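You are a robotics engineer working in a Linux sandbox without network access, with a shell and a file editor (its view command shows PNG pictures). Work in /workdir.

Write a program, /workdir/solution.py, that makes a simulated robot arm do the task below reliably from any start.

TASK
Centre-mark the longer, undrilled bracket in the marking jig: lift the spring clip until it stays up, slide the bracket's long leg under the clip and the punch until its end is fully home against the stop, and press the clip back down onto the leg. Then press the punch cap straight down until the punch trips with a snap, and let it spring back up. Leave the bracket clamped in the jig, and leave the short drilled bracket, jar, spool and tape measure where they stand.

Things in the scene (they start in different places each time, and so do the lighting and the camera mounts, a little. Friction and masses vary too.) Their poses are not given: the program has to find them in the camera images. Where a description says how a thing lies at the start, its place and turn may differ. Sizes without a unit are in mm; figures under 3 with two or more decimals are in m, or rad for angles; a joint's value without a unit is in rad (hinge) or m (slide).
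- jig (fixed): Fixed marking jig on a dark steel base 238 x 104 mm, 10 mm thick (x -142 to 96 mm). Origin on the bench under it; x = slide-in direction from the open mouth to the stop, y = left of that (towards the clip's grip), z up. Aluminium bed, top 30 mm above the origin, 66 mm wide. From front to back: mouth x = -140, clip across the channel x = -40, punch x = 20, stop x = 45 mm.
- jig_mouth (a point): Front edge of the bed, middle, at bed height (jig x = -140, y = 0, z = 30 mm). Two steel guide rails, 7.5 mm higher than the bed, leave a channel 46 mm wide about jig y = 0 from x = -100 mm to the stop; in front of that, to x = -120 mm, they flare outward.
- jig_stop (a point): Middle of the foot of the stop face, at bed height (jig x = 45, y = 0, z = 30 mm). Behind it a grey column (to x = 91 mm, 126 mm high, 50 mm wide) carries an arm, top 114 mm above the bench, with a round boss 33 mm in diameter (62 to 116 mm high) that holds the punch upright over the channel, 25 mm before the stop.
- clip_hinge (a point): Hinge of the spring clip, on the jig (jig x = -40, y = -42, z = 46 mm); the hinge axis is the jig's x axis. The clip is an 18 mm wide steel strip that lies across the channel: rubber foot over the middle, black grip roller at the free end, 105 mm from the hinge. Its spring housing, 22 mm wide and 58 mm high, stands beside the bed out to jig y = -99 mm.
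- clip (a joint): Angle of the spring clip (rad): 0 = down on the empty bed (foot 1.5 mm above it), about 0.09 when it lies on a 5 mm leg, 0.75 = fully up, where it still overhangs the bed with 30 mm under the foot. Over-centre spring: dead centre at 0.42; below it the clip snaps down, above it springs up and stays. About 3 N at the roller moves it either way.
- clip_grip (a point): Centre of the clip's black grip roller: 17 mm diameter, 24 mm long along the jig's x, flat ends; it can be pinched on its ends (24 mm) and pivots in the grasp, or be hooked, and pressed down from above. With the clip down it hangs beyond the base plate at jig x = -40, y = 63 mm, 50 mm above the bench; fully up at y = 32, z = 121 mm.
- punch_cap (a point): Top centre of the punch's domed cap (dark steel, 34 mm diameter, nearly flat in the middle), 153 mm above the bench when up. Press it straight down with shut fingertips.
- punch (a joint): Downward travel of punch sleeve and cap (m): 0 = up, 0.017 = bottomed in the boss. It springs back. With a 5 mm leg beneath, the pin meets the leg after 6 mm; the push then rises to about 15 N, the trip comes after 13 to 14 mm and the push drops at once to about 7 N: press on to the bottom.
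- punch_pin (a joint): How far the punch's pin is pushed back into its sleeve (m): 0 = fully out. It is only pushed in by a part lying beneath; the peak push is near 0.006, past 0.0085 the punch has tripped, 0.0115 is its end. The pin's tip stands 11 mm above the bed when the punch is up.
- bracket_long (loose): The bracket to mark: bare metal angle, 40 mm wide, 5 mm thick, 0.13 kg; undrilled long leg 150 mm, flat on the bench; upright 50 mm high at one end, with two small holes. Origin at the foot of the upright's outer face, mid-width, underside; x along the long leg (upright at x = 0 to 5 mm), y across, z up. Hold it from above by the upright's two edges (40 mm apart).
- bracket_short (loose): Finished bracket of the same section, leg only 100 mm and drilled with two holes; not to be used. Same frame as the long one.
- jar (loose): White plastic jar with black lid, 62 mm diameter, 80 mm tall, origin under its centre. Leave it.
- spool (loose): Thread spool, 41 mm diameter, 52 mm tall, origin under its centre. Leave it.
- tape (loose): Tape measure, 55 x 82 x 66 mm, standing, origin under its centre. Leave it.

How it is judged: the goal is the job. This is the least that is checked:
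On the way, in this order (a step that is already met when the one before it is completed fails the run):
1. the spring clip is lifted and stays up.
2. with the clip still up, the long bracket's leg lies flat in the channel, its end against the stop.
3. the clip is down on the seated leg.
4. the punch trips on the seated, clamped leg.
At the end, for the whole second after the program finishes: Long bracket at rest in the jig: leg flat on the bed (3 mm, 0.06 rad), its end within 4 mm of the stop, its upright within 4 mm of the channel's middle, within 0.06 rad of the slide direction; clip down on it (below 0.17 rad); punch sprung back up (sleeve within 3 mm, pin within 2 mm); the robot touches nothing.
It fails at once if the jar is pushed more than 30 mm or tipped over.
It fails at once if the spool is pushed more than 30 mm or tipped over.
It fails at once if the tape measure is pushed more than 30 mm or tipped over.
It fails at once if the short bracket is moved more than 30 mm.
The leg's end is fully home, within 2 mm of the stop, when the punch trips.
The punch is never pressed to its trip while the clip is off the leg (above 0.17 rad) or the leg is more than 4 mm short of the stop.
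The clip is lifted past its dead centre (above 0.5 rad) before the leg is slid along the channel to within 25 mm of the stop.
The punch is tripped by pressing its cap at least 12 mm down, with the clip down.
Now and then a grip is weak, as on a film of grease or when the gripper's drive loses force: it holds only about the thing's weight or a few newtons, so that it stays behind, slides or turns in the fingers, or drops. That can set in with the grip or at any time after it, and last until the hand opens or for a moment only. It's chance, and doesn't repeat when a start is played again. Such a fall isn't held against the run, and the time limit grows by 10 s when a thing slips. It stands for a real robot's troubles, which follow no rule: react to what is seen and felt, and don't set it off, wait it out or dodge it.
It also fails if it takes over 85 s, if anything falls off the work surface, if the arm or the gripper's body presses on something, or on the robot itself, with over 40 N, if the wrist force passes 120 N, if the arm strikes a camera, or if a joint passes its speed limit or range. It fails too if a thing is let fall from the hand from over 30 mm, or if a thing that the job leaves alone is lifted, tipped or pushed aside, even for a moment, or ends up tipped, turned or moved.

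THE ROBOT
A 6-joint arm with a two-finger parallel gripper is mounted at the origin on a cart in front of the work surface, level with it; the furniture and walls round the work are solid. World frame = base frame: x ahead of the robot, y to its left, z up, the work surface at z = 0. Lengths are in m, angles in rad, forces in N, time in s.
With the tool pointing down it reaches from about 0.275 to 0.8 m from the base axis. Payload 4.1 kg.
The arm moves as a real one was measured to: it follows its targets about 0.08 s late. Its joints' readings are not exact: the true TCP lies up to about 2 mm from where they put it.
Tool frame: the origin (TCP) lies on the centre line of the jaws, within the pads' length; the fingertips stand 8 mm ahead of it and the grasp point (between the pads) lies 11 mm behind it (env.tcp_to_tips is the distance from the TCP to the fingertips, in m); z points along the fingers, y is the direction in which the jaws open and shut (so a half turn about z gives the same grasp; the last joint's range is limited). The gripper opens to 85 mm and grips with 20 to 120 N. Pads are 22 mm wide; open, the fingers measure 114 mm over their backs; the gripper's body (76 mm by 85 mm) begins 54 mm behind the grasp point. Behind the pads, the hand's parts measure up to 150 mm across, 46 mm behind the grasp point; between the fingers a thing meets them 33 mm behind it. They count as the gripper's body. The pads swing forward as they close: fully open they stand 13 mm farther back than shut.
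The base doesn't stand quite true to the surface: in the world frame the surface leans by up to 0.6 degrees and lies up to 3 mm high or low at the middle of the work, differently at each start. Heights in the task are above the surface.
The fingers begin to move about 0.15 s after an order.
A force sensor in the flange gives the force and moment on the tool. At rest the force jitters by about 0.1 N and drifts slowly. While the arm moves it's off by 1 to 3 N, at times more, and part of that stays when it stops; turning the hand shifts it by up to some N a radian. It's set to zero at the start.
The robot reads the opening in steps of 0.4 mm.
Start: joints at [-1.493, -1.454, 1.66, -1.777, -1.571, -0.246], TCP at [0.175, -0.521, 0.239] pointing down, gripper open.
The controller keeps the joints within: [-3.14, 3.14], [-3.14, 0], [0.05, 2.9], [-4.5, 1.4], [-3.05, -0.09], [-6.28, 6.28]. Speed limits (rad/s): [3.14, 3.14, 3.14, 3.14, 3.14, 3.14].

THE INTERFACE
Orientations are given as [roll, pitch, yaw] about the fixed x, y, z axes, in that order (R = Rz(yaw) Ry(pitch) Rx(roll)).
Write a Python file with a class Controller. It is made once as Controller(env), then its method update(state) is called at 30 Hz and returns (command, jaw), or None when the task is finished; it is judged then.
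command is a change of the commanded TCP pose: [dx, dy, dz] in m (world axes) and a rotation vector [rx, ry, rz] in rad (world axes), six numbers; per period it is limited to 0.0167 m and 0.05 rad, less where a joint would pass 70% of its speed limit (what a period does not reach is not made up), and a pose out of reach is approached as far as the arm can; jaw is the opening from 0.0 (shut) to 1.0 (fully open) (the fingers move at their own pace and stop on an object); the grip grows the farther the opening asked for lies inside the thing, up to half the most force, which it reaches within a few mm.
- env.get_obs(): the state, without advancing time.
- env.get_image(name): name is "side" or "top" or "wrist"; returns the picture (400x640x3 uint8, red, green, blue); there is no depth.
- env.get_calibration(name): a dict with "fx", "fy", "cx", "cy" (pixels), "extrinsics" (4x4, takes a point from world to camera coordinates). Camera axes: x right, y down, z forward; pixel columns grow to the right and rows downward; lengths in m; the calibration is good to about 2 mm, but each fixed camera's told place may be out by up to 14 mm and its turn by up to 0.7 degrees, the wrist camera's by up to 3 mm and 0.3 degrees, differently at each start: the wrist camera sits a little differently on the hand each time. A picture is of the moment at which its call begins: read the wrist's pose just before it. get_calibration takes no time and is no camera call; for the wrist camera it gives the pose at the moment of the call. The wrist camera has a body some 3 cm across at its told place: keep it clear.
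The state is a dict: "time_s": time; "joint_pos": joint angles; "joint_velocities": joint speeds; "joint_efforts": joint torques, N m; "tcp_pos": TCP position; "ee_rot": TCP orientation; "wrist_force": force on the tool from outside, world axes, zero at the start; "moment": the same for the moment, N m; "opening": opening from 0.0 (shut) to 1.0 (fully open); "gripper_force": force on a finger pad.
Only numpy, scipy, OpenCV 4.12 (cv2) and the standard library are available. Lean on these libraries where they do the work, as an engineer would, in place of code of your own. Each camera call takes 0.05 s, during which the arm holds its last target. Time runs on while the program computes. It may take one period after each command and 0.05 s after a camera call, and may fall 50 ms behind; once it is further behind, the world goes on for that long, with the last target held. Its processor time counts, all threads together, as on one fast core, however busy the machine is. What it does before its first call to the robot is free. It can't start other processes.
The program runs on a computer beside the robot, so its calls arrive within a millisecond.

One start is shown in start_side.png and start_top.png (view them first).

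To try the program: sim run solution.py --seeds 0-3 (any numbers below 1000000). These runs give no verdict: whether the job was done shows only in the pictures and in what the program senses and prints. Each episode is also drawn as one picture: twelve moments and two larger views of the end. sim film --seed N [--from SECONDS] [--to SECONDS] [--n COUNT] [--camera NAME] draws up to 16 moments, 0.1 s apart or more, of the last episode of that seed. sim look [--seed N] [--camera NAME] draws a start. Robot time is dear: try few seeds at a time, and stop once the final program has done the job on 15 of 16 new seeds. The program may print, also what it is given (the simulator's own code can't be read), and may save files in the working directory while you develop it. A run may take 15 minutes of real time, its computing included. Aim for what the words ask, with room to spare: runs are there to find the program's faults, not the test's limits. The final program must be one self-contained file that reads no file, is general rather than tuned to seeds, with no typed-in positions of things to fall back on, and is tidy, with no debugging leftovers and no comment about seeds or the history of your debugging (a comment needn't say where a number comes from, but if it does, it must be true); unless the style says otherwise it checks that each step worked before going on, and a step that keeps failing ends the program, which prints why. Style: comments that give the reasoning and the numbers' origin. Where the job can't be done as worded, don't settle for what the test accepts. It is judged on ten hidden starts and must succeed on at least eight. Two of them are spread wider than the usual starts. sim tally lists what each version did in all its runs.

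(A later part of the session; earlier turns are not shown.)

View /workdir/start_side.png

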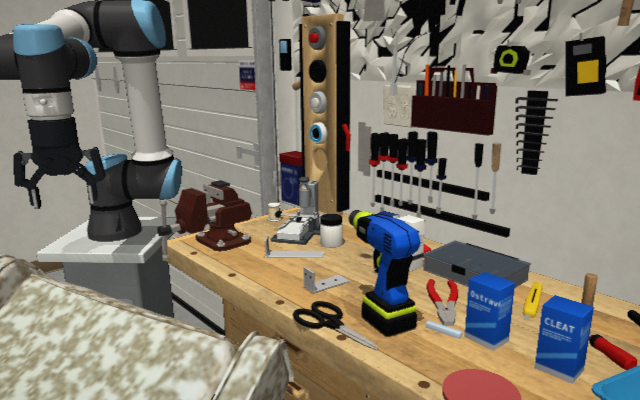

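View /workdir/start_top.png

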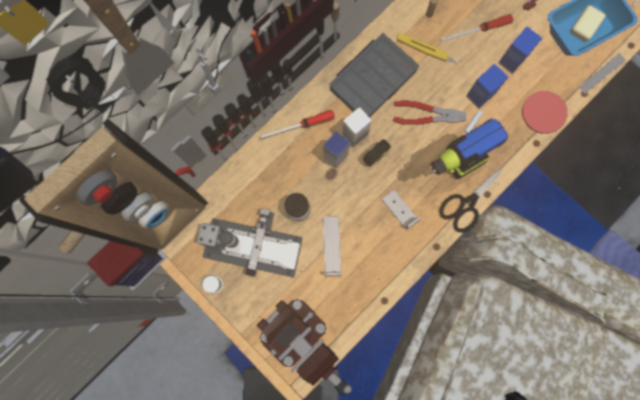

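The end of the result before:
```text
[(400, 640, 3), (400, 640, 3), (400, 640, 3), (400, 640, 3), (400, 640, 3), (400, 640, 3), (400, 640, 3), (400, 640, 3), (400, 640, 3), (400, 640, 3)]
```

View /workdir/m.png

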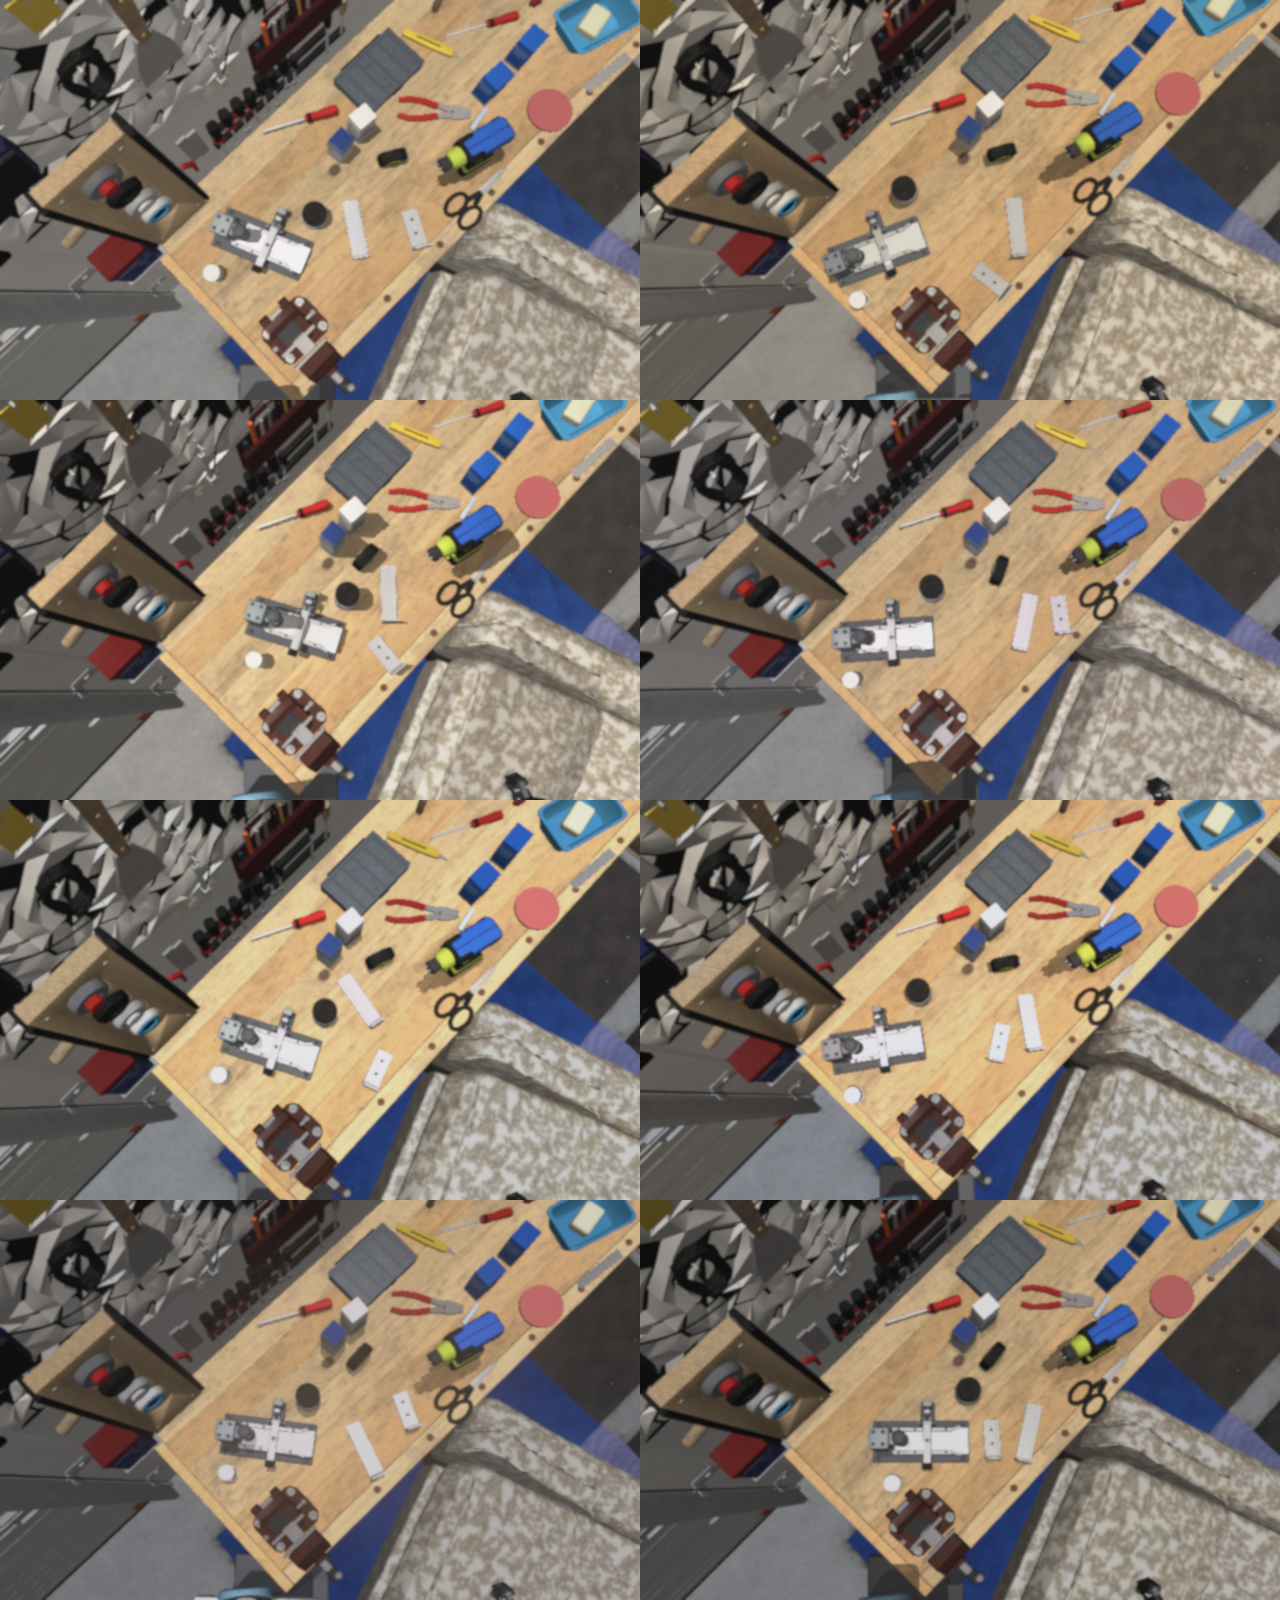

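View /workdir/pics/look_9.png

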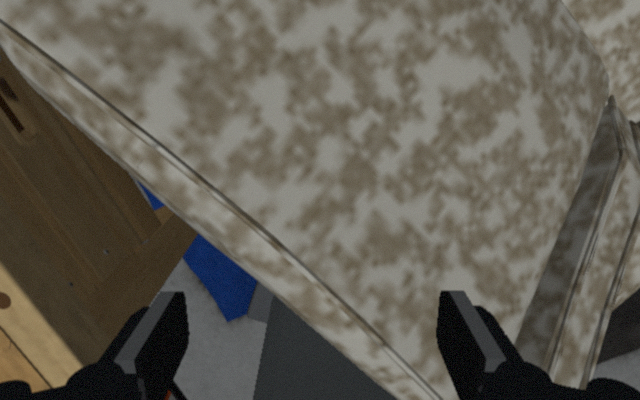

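```bash
cd /workdir; mkdir -p d; cat > p0.py <<'E'
import numpy as np, cv2, pickle, time
np.set_printoptions(precision=4,suppress=True)
class Controller:
    def __init__(s,env):
        s.env=env
        o=env.get_obs(); print(o, env.tcp_to_tips)
        d={}
        for n in ['side','top','wrist']:
            c=env.get_calibration(n); print(n,c, np.linalg.inv(np.array(c['extrinsics'])))
            d[n]=(env.get_image(n),c)
        d['obs']=o
        pickle.dump(d,open('d/p0.pkl','wb'))
    def update(s,st): return None
E
sim run p0.py --seeds 0
```

```text
seed 0: ran (1.45 s)
  peaks (forces smoothed over 0.04 s; joint_speed as a share of its limit): {'wrist_N': 0.02, 'joint_speed': 0.0}
  printed:
    {'time_s': 0.0, 'joint_pos': array([-1.4931, -1.4535,  1.66  , -1.7773, -1.5708, -0.2461]), 'joint_velocities': array([ 0.0011, -0.0007, -0.0025, -0.0005, -0.0028, -0.0001]), 'joint_efforts': array([ -0.0561, -27.6867, -22.6967,  -2.5668,  -0.009 ,   0.0176]), 'tcp_pos': array([ 0.175 , -0.5214,  0.2393]), 'ee_rot': array([ 3.1416,  0.    , -1.247 ]), 'wrist_force': array([0., 0., 0.]), 'moment': array([-0.0001, -0.0011,  0.0006]), 'gripper_force': 0.0, 'opening': 0.9985011709601873} 0.008
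    side {'fx': 508.199120173565, 'fy': 508.199120173565, 'cx': 318.8769572541866, 'cy': 204.37389160270965, 'extrinsics': array([[ 0.9984,  0.0493, -0.0271, -0.6075],
           [-0.0125, -0.2739, -0.9617,  0.0819],
           [-0.0548,  0.9605, -0.2729,  1.5162],
           [ 0.    ,  0.    ,  0.    ,  1.    ]])} [[ 0.9984 -0.0125 -0.0548  0.6906]
     [ 0.0493 -0.2739  0.9605 -1.4039]
     [-0.0271 -0.9617 -0.2729  0.476 ]
     [ 0.      0.      0.      1.    ]]
    top {'fx': 561.9046367701384, 'fy': 561.9046367701384, 'cx': 321.0431554681357, 'cy': 204.35270919215674, 'extrinsics': array([[-0.0031, -1.    , -0.004 , -0.1211],
           [-0.9881,  0.0037, -0.154 ,  0.6538],
           [ 0.154 ,  0.0035, -0.9881,  1.333 ],
           [ 0.    ,  0.    ,  0.    ,  1.    ]])} [[-0.0031 -0.9881  0.154   0.4404]
     [-1.      0.0037  0.0035 -0.1281]
     [-0.004  -0.154  -0.9881  1.4172]
     [ 0.      0.      0.      1.    ]]
    wrist {'fx': 434.49574471084094, 'fy': 434.49574471084094, 'cx': 320.367376903223, 'cy': 200.92180890718475, 'extrinsics': array([[-0.9481, -0.3179,  0.0016, -0.0041],
           [-0.3008,  0.8986,  0.3194,  0.4792],
           [-0.103 ,  0.3024, -0.9476,  0.557 ],
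           [ 0.    ,  0.    ,  0.    ,  1.    ]])} [[-0.9481 -0.3008 -0.103   0.1976]
     [-0.3179  0.8986  0.3024 -0.6004]
     [ 0.0016  0.3194 -0.9476  0.3748]
     [ 0.      0.      0.      1.    ]]
1 run
```

```bash
cd /workdir; cat > rect.py <<'E'
import numpy as np, cv2, pickle
d=pickle.load(open('d/p0.pkl','rb'))
im,c=d['top']
E=np.array(c['extrinsics']);K=np.array([[c['fx'],0,c['cx']],[0,c['fy'],c['cy']],[0,0,1]])
# out pixel (u,v): y=0.5-u*.001, x=1.0-v*.001
A=np.array([[0,-.001,1.0],[-.001,0,.5],[0,0,0],[0,0,1]])
H=K@E[:3]@A
o=cv2.warpPerspective(im,H,(1100,1000),flags=cv2.INTER_CUBIC|cv2.WARP_INVERSE_MAP)[...,::-1].copy()
for k in range(0,1100,100):
    cv2.line(o,(k,0),(k,999),(0,255,0),1);cv2.putText(o,f'{.5-k/1000:.1f}',(k+2,12),0,.4,(0,255,255))
    cv2.line(o,(0,k),(1099,k),(0,255,0),1);cv2.putText(o,f'{1-k/1000:.1f}',(2,k-2),0,.4,(0,255,255))
cv2.imwrite('m.png',o)
cv2.imwrite('m2.png',cv2.resize(d['side'][0][100:350,120:520,::-1],None,fx=3,fy=3,interpolation=cv2.INTER_CUBIC))
E
python3 rect.py
```

View /workdir/m.png

View /workdir/m2.png

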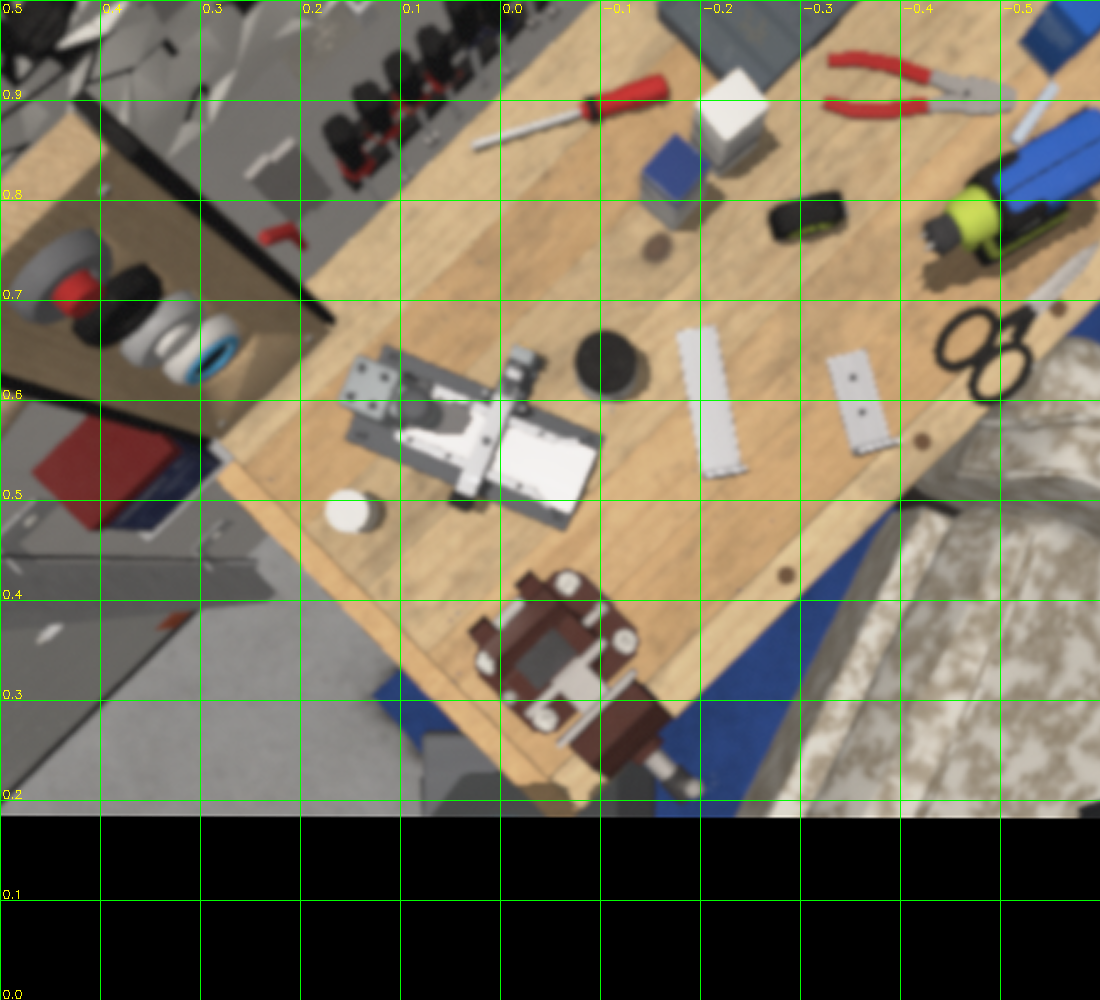

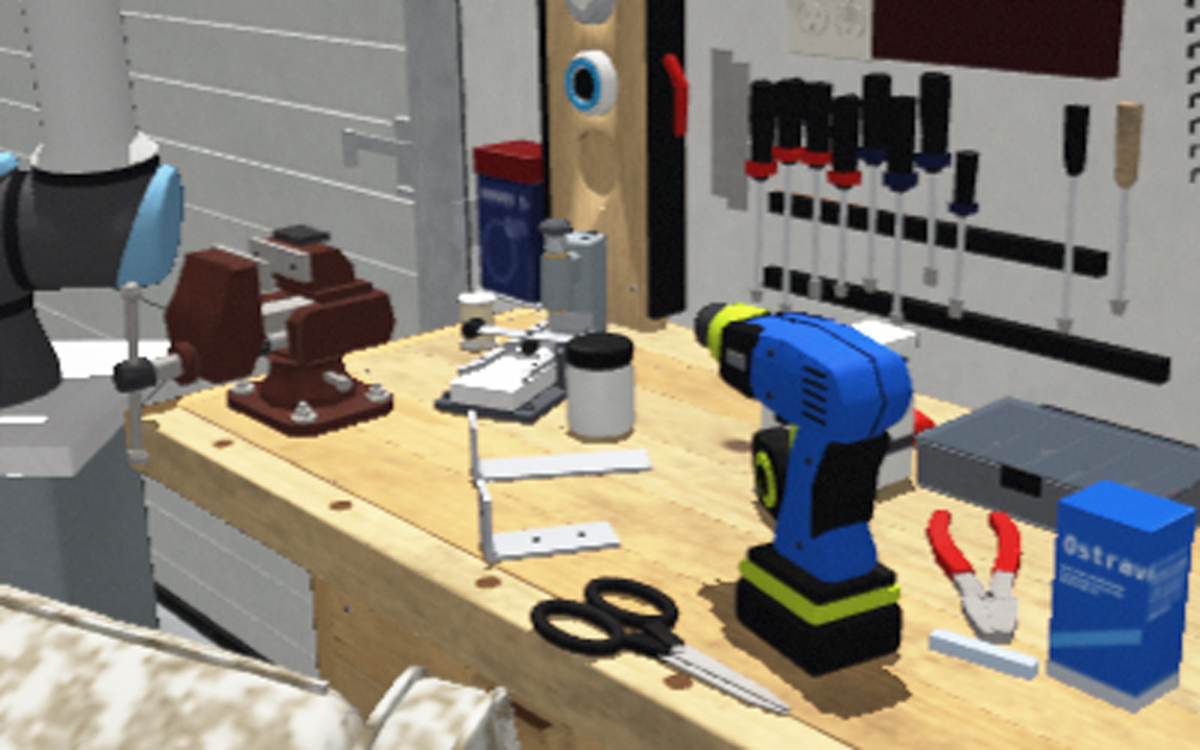

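```bash
cd /workdir; mkdir -p tops; for s in $(seq 0 47); do p=$(sim look --seed $s --camera top | awk '{print $2}'); cp $p tops/$s.png; done; python3 -c "
import cv2,numpy as np
im=[cv2.imread(f'tops/{i}.png')[120:330,150:470] for i in range(8,48)]
for k,i in enumerate(im): cv2.putText(i,str(k+8),(2,15),0,.5,(0,255,255))
cv2.imwrite('m.png',np.vstack([np.hstack(im[i:i+5]) for i in range(0,40,5)]))
"
```

View /workdir/m.png

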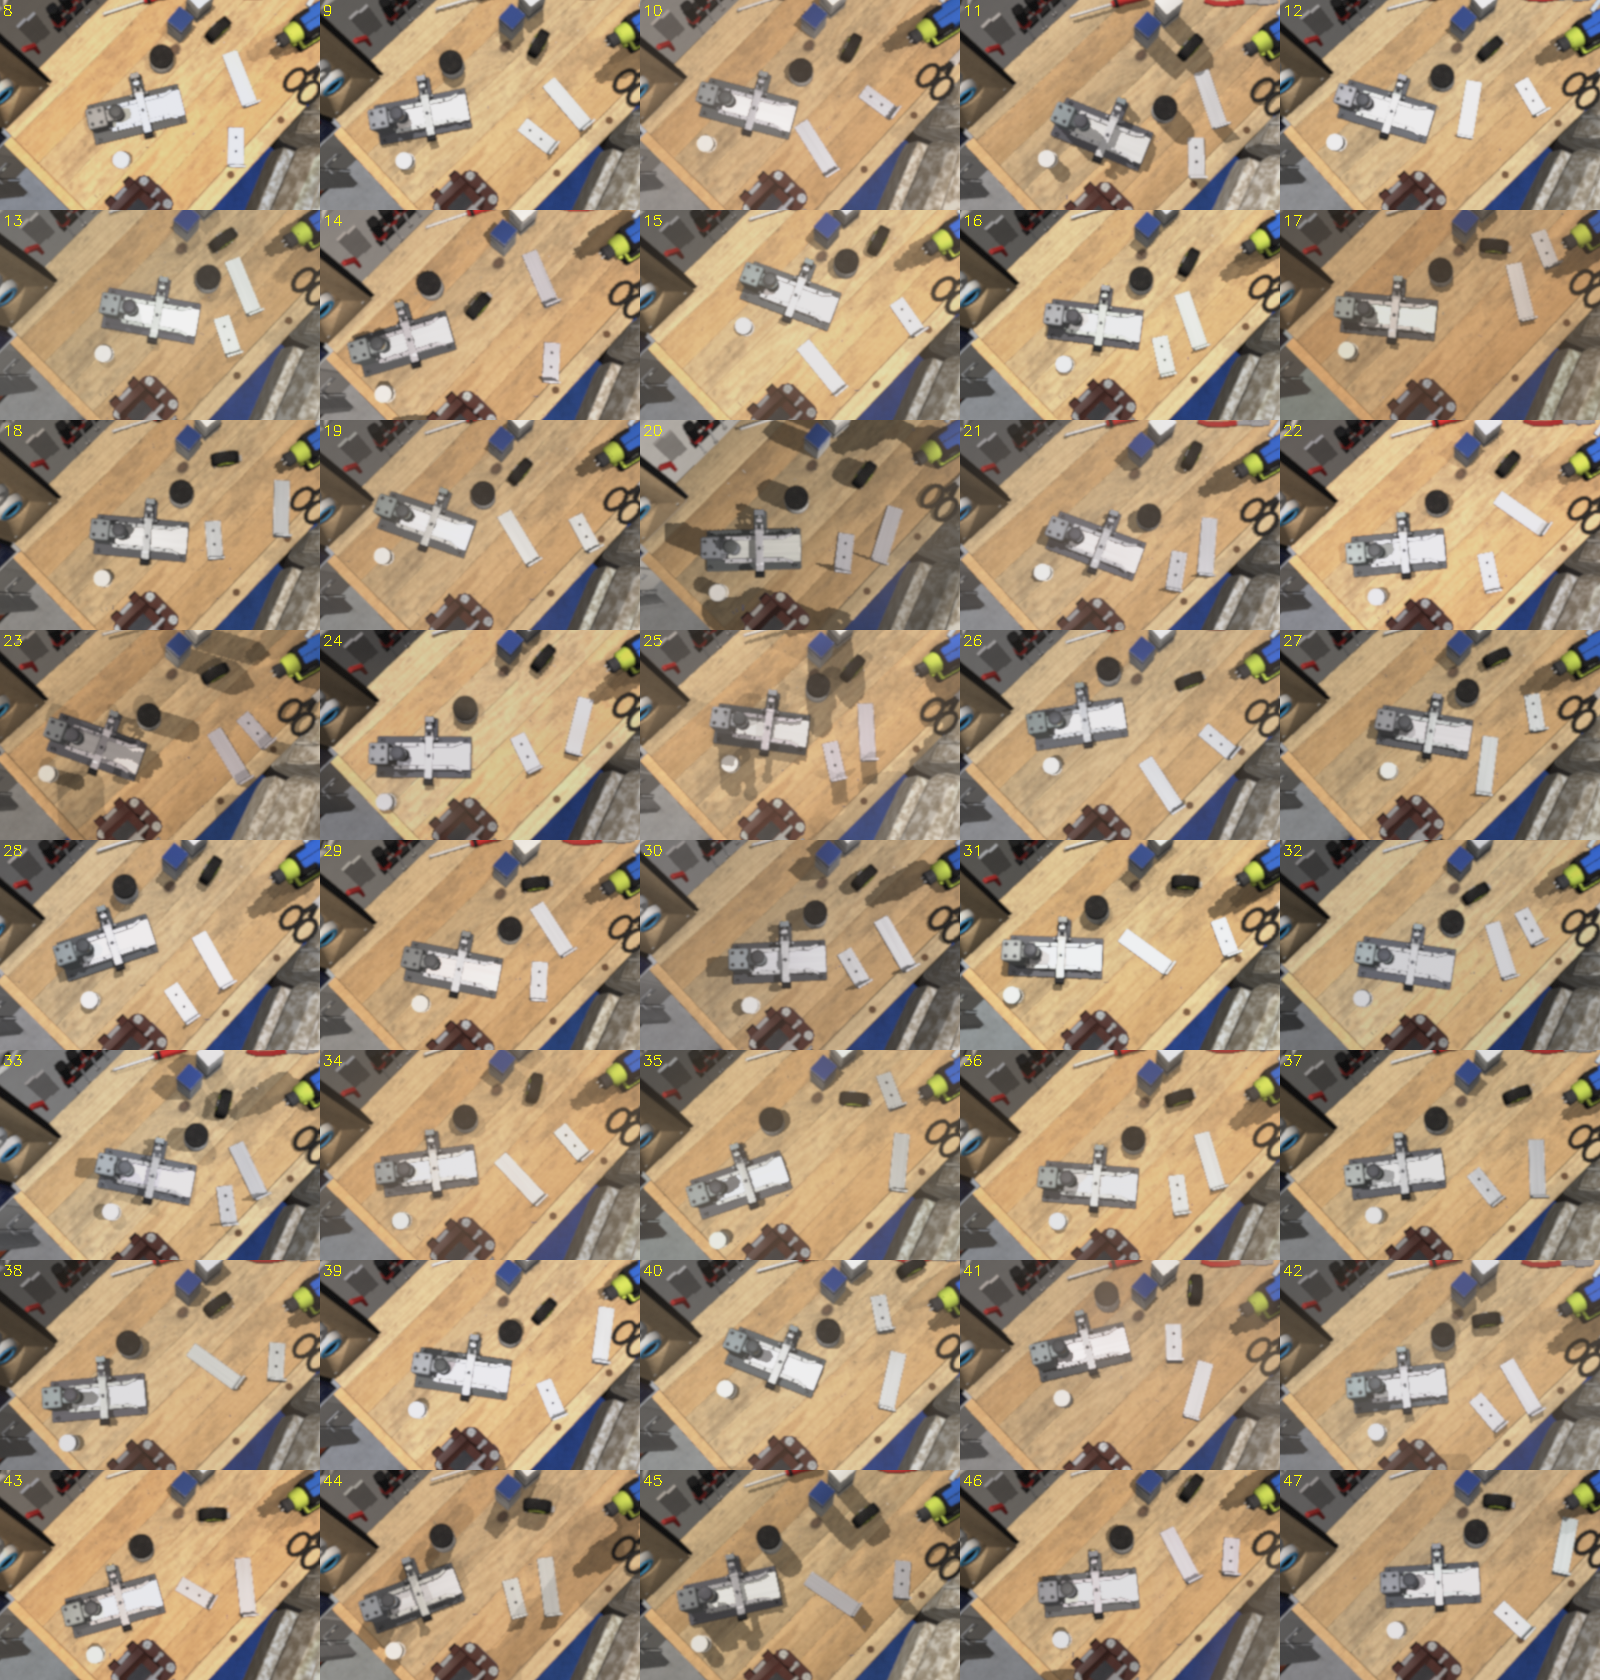

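```bash
cd /workdir; cat > p1.py <<'E'
import numpy as np, cv2, pickle, time
from scipy.spatial.transform import Rotation as Ro
np.set_printoptions(precision=4,suppress=True)
def down(y): return Ro.from_euler('xyz',[np.pi,0,y])
class Controller:
    def __init__(s,env):
        s.env=env; s.st=env.get_obs(); s.p=s.st['tcp_pos'].copy(); s.R=Ro.from_euler('xyz',s.st['ee_rot']); s.jaw=1.; s.g=s.run(); s.d=[]; s.log=[]
    def update(s,st):
        s.st=st; s.log.append((st,s.p.copy())); return next(s.g,None)
    def move(s,p,R):
        p=np.array(p);p0,R0=s.p.copy(),s.R; rv=(R*R0.inv()).as_rotvec()
        T=max(np.linalg.norm(p-p0)/.25,np.linalg.norm(rv)/.85,.5); n=int(T*30)+1
        for k in range(1,n+1):
            f=.5-.5*np.cos(np.pi*k/n); q=p0+f*(p-p0); Q=Ro.from_rotvec(rv*f)*R0
            c=np.r_[q-s.p,(Q*s.R.inv()).as_rotvec()]; s.p,s.R=q,Q
            yield c,s.jaw
        for k in range(12): yield np.zeros(6),s.jaw
        print(round(s.st['time_s'],2),s.st['tcp_pos']-s.p,(Ro.from_euler('xyz',s.st['ee_rot'])*s.R.inv()).as_rotvec(),s.st['wrist_force'],s.st['joint_pos'])
    def snap(s,n='wrist'):
        o=s.env.get_obs();c=s.env.get_calibration(n);s.d.append((n,s.env.get_image(n),c,o))
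    def run(s):
        s.snap('top');s.snap('side')
        r=np.radians
        yield from s.move([.58,-.22,.2],down(r(-80)));s.snap()
        yield from s.move([.56,-.22,.12],down(r(10)));s.snap()
        yield from s.move([.56,-.1,.22],down(r(-22)));s.snap()
        yield from s.move([.56,.02,.2],down(r(-22)));s.snap()
        yield from s.move([.55,0,.2],down(r(-112)));s.snap()
        yield from s.move([.55,-.0,.2],down(r(-22)))
        yield from s.move([.55,-.01,.2],down(r(68)));s.snap()
        yield from s.move([.52,-.08,.12],down(r(68)));s.snap()
        s.jaw=0
        yield from s.move([.52,-.08,.12],down(r(68)));
        yield from s.move([.52,-.08,.12],down(r(68)));s.snap();s.snap('side');s.snap('top')
        pickle.dump((s.d,s.log),open('d/p1.pkl','wb'))
E
sim run p1.py --seeds 0; python3 -c "
import cv2,numpy as np,pickle
d,_=pickle.load(open('d/p1.pkl','rb'))
im=[x[1][...,::-1] for x in d[2:]]
cv2.imwrite('m.png',np.vstack([np.hstack(im[i:i+2]) for i in range(0,10,2)]))
cv2.imwrite('m2.png',np.vstack([cv2.resize(im[k],None,fx=2.2,fy=2.2,interpolation=cv2.INTER_CUBIC) for k in (3,4)]))
"
```

View /workdir/m.png

View /workdir/m2.png

```text
seed 0: ran (18.2 s)
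  peaks (forces smoothed over 0.04 s; joint_speed as a share of its limit): {'wrist_N': 2.21, 'joint_speed': 0.54}
  printed:
    2.53 [-0. -0.  0.] [-0.  0.  0.] [-0.5261  0.2835 -0.6657] [-0.5803 -1.2662  1.5322 -1.8368 -1.5708  0.816 ]
    4.85 [ 0. -0.  0.] [-0. -0. -0.] [-6.1223 -3.6652  0.2185] [-0.5989 -1.2399  1.7156 -2.0466 -1.5708 -0.7735]
    5.97 [-0. -0.  0.] [-0. -0. -0.] [-4.3661 -1.3825 -0.5188] [-0.4145 -1.3985  1.6467 -1.819  -1.5708 -0.0305]
    6.95 [-0.  0.  0.] [-0. -0.  0.] [-5.0096 -0.2407 -0.1508] [-0.2058 -1.4056  1.7081 -1.8734 -1.5708  0.1782]
    9.27 [-0. -0.  0.] [-0.  0.  0.] [ 2.7807 -1.5336 -0.0943] [-0.2461 -1.4298  1.7366 -1.8776 -1.5708  1.7087]
    11.58 [ 0. -0.  0.] [-0. -0. -0.] [-5.2219 -0.9387 -1.1225] [-0.2461 -1.4298  1.7366 -1.8776 -1.5708  0.1379]
    13.85 [-0. -0.  0.] [ 0. -0. -0.] [-6.0441 -7.4191 -0.3068] [-0.2643 -1.4296  1.7363 -1.8775 -1.5708 -1.4511]
    14.83 [-0. -0.  0.] [ 0. -0. -0.] [-5.8281 -8.2273 -0.4444] [-0.4102 -1.4059  1.9319 -2.0968 -1.5708 -1.597 ]
    15.82 [-0. -0.  0.] [ 0.  0. -0.] [-5.6925 -8.3331 -0.188 ] [-0.4102 -1.4059  1.932  -2.0968 -1.5708 -1.597 ]
    16.75 [-0. -0.  0.] [ 0.  0. -0.] [-5.8059 -7.9209 -0.3585] [-0.4102 -1.4059  1.932  -2.0968 -1.5708 -1.597 ]
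seed 0 drawn, picture: /workdir/pics/film_2_0.png
1 run
```

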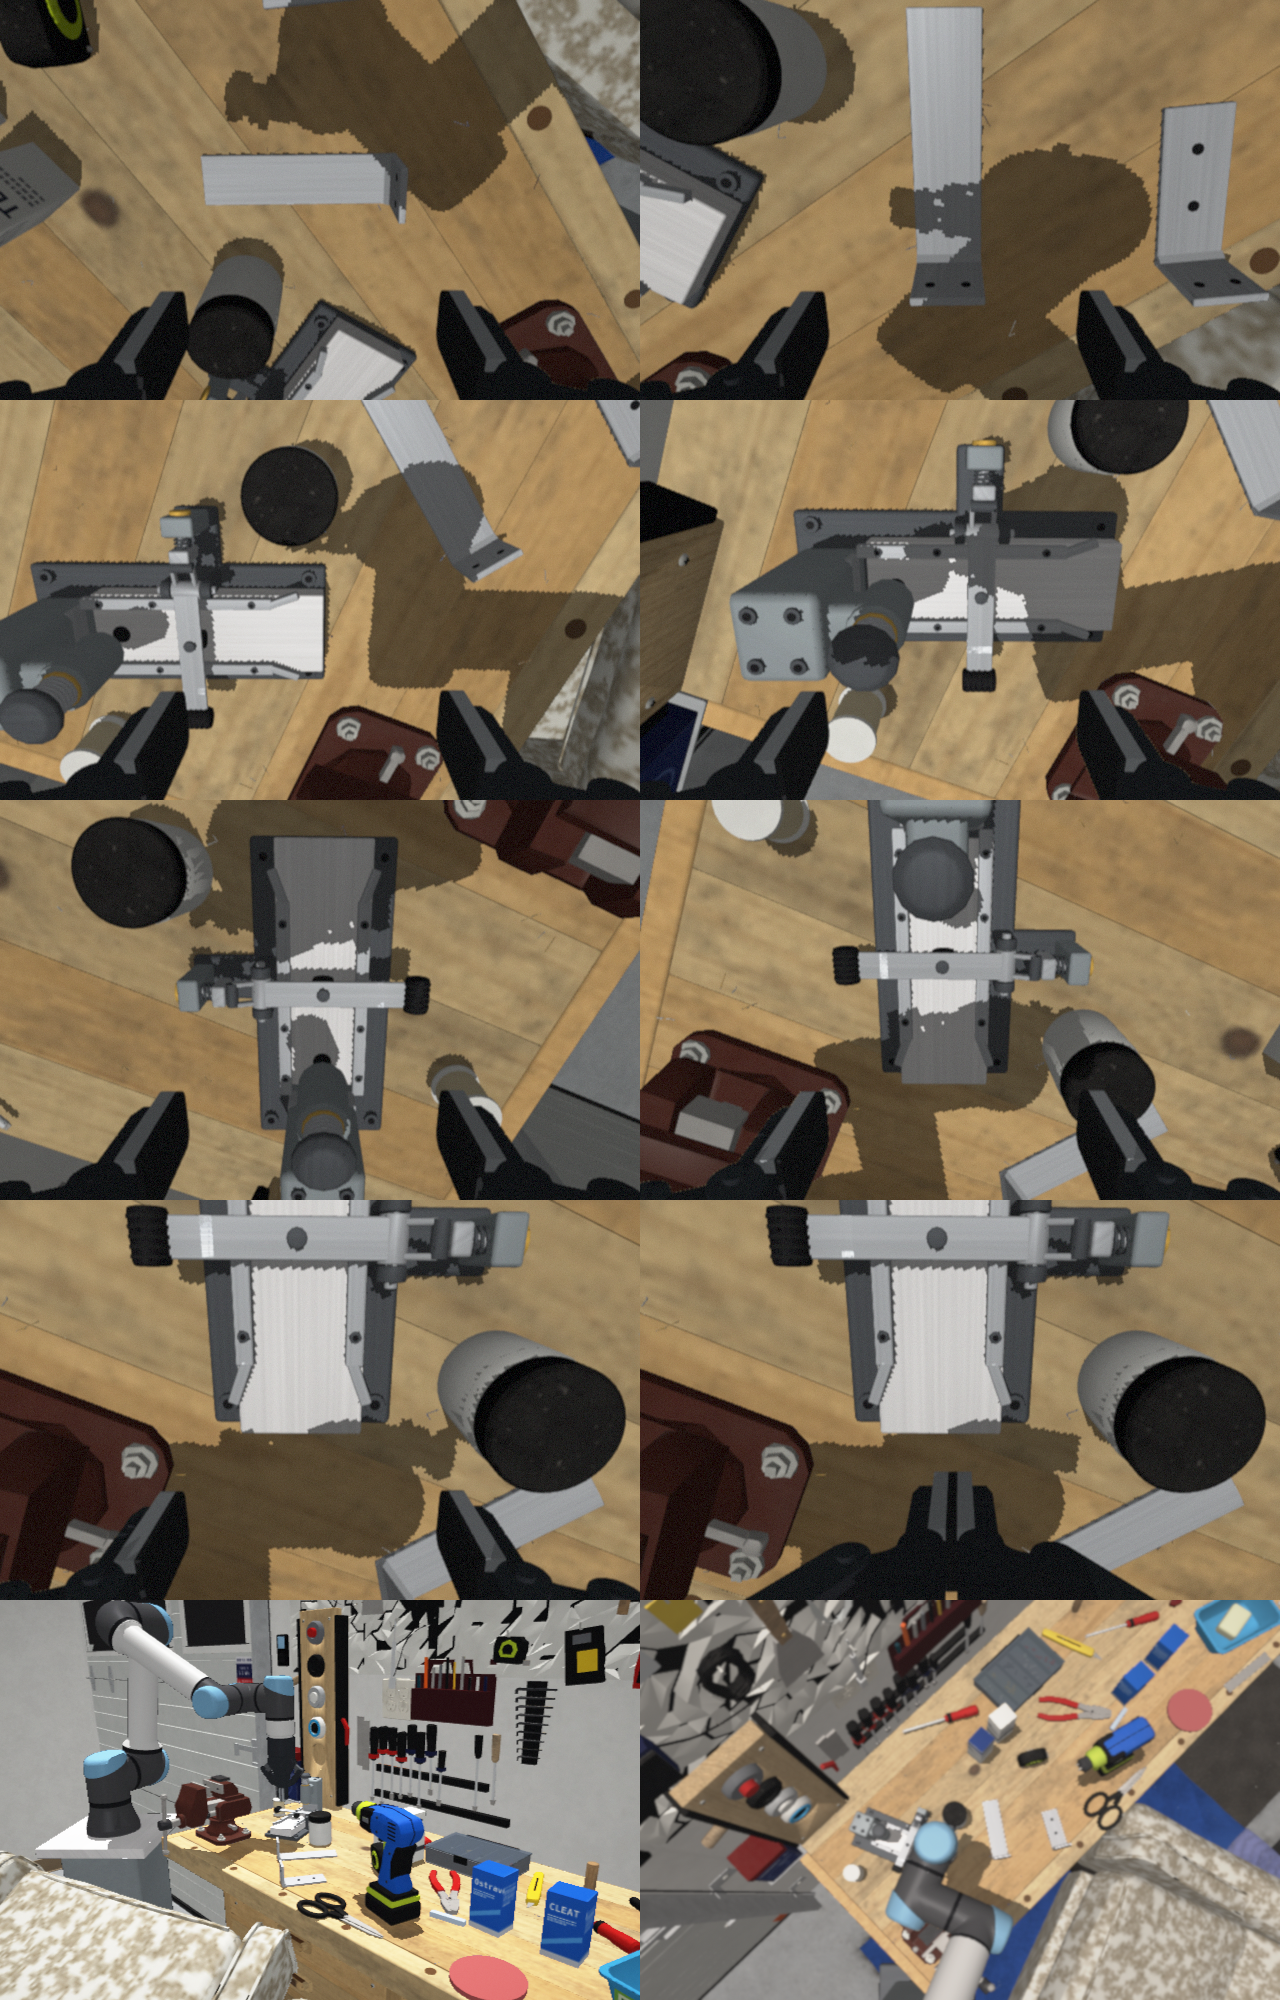

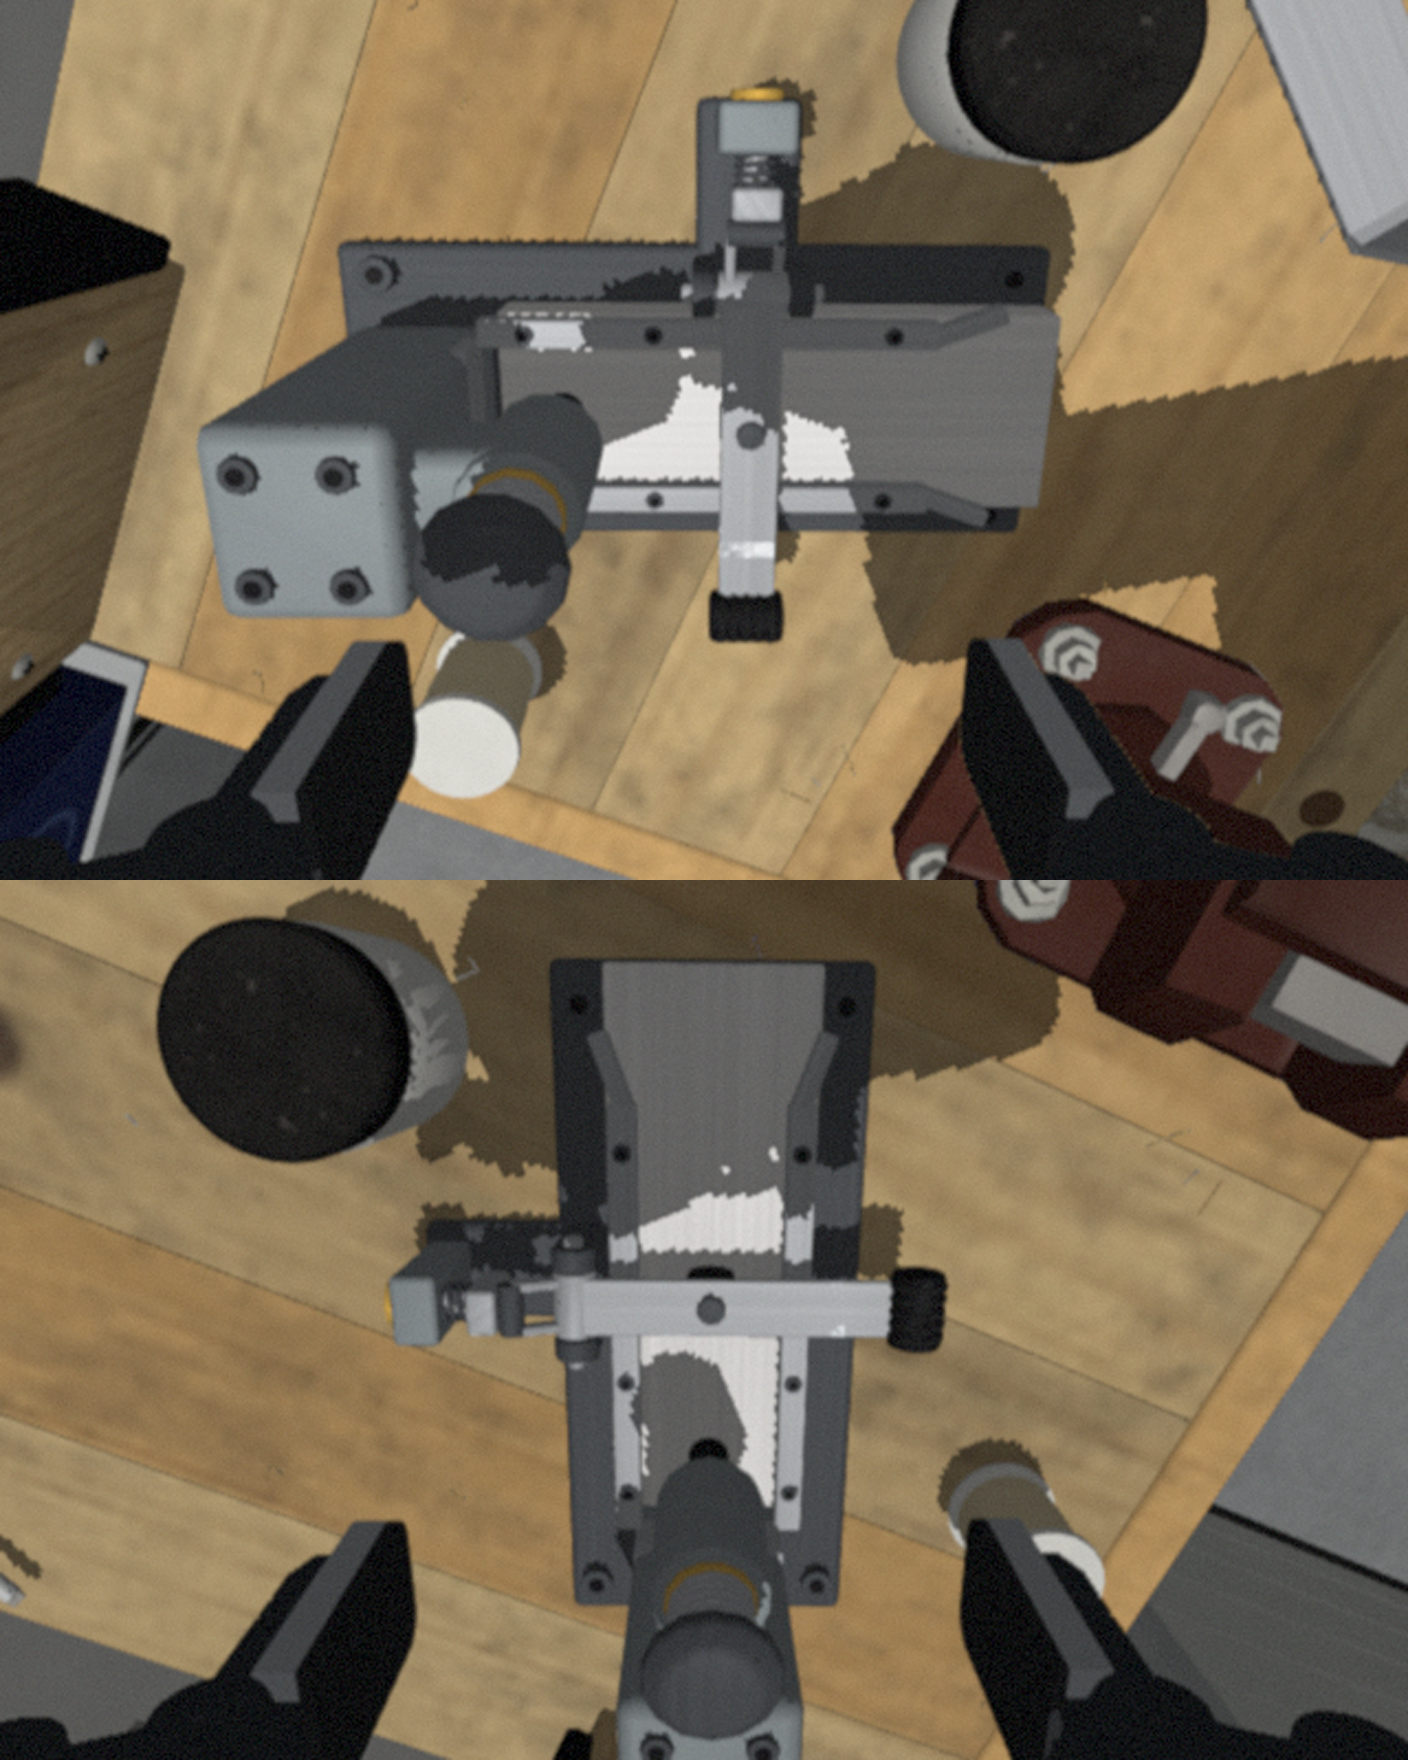

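```bash
cd /workdir; python3 -c "import matplotlib; print(matplotlib.__version__)"; cat > plot.py <<'E'
import cv2,numpy as np
def plot(t,series,fn='m.png',W=1500,h=190):
    out=[]
    for name,Y in series:
        Y=np.array(Y,float).reshape(len(t),-1); im=np.full((h,W,3),255,np.uint8); lo,hi=Y.min(),Y.max()+1e-9
        X=(t-t[0])/(t[-1]-t[0])*(W-1)
        for s in range(int(t[0])+1,int(t[-1])+1):
            x=int((s-t[0])/(t[-1]-t[0])*(W-1)); cv2.line(im,(x,0),(x,h),(225,225,225)); cv2.putText(im,str(s),(x,h-2),0,.35,(0,0,0))
        for k in range(Y.shape[1]):
            cv2.polylines(im,[np.c_[X,(h-12)-(Y[:,k]-lo)/(hi-lo)*(h-24)].astype(np.int32)],False,[(0,0,255),(0,160,0),(255,0,0)][k%3])
        cv2.putText(im,f'{name} [{lo:.4g},{hi:.4g}]',(2,12),0,.45,(0,0,0)); cv2.line(im,(0,h-1),(W,h-1),(0,0,0)); out.append(im)
    cv2.imwrite(fn,np.vstack(out))
E
python3 -c "
import cv2,numpy as np,pickle
from plot import plot
d,l=pickle.load(open('d/p1.pkl','rb'))
t=np.array([s['time_s'] for s,_ in l])
plot(t,[(k,[s[k] for s,_ in l]) for k in ['tcp_pos','wrist_force','moment','opening','gripper_force']])
def ch(im):
    f=cv2.GaussianBlur(im.astype(np.float32),(0,0),.8); c=(f[...,0]-f[...,2])/(f[...,0]+f[...,2]+10); return np.clip(128+c*400,0,255).astype(np.uint8)
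im=[ch(d[k][1]) for k in (3,5,6,7)]+[ch(cv2.imread(f'tops/{k}.png')[...,::-1]) for k in (20,23)]
cv2.imwrite('m2.png',np.vstack([np.hstack(im[i:i+2]) for i in range(0,6,2)]))
print([ (round(s['time_s'],2),round(s['opening'],3),round(s['gripper_force'],1)) for s,_ in l[-56:-20]])
"
```

View /workdir/m.png

View /workdir/m2.png

```text
[(14.92, 0.999, 0.0), (14.95, 0.999, 0.0), (14.98, 0.999, 0.0), (15.02, 0.999, 0.0), (15.05, 0.985, 0.0), (15.08, 0.933, 0.0), (15.12, 0.885, 0.0), (15.15, 0.832, 0.0), (15.18, 0.775, 0.0), (15.22, 0.718, 0.0), (15.25, 0.661, 0.0), (15.28, 0.604, 0.0), (15.32, 0.543, 0.0), (15.35, 0.486, 0.0), (15.38, 0.425, 0.0), (15.42, 0.363, 0.0), (15.45, 0.298, 0.0), (15.48, 0.236, 0.0), (15.52, 0.175, 0.0), (15.55, 0.114, 0.0), (15.58, 0.053, 0.0), (15.62, 0.009, 0.0), (15.65, 0.0, 0.0), (15.68, 0.0, 0.0), (15.72, 0.0, 0.0), (15.75, 0.0, 0.0), (15.78, 0.0, 0.0), (15.82, 0.0, 0.0), (15.85, 0.0, 0.0), (15.88, 0.0, 0.0), (15.92, 0.0, 0.0), (15.95, 0.0, 0.0), (15.98, 0.0, 0.0), (16.02, 0.0, 0.0), (16.05, 0.0, 0.0), (16.08, 0.0, 0.0)]
Traceback (most recent call last):
  File "<string>", line 1, in <module>
    import matplotlib; print(matplotlib.__version__)
    ^^^^^^^^^^^^^^^^^
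ModuleNotFoundError: No module named 'matplotlib'
```

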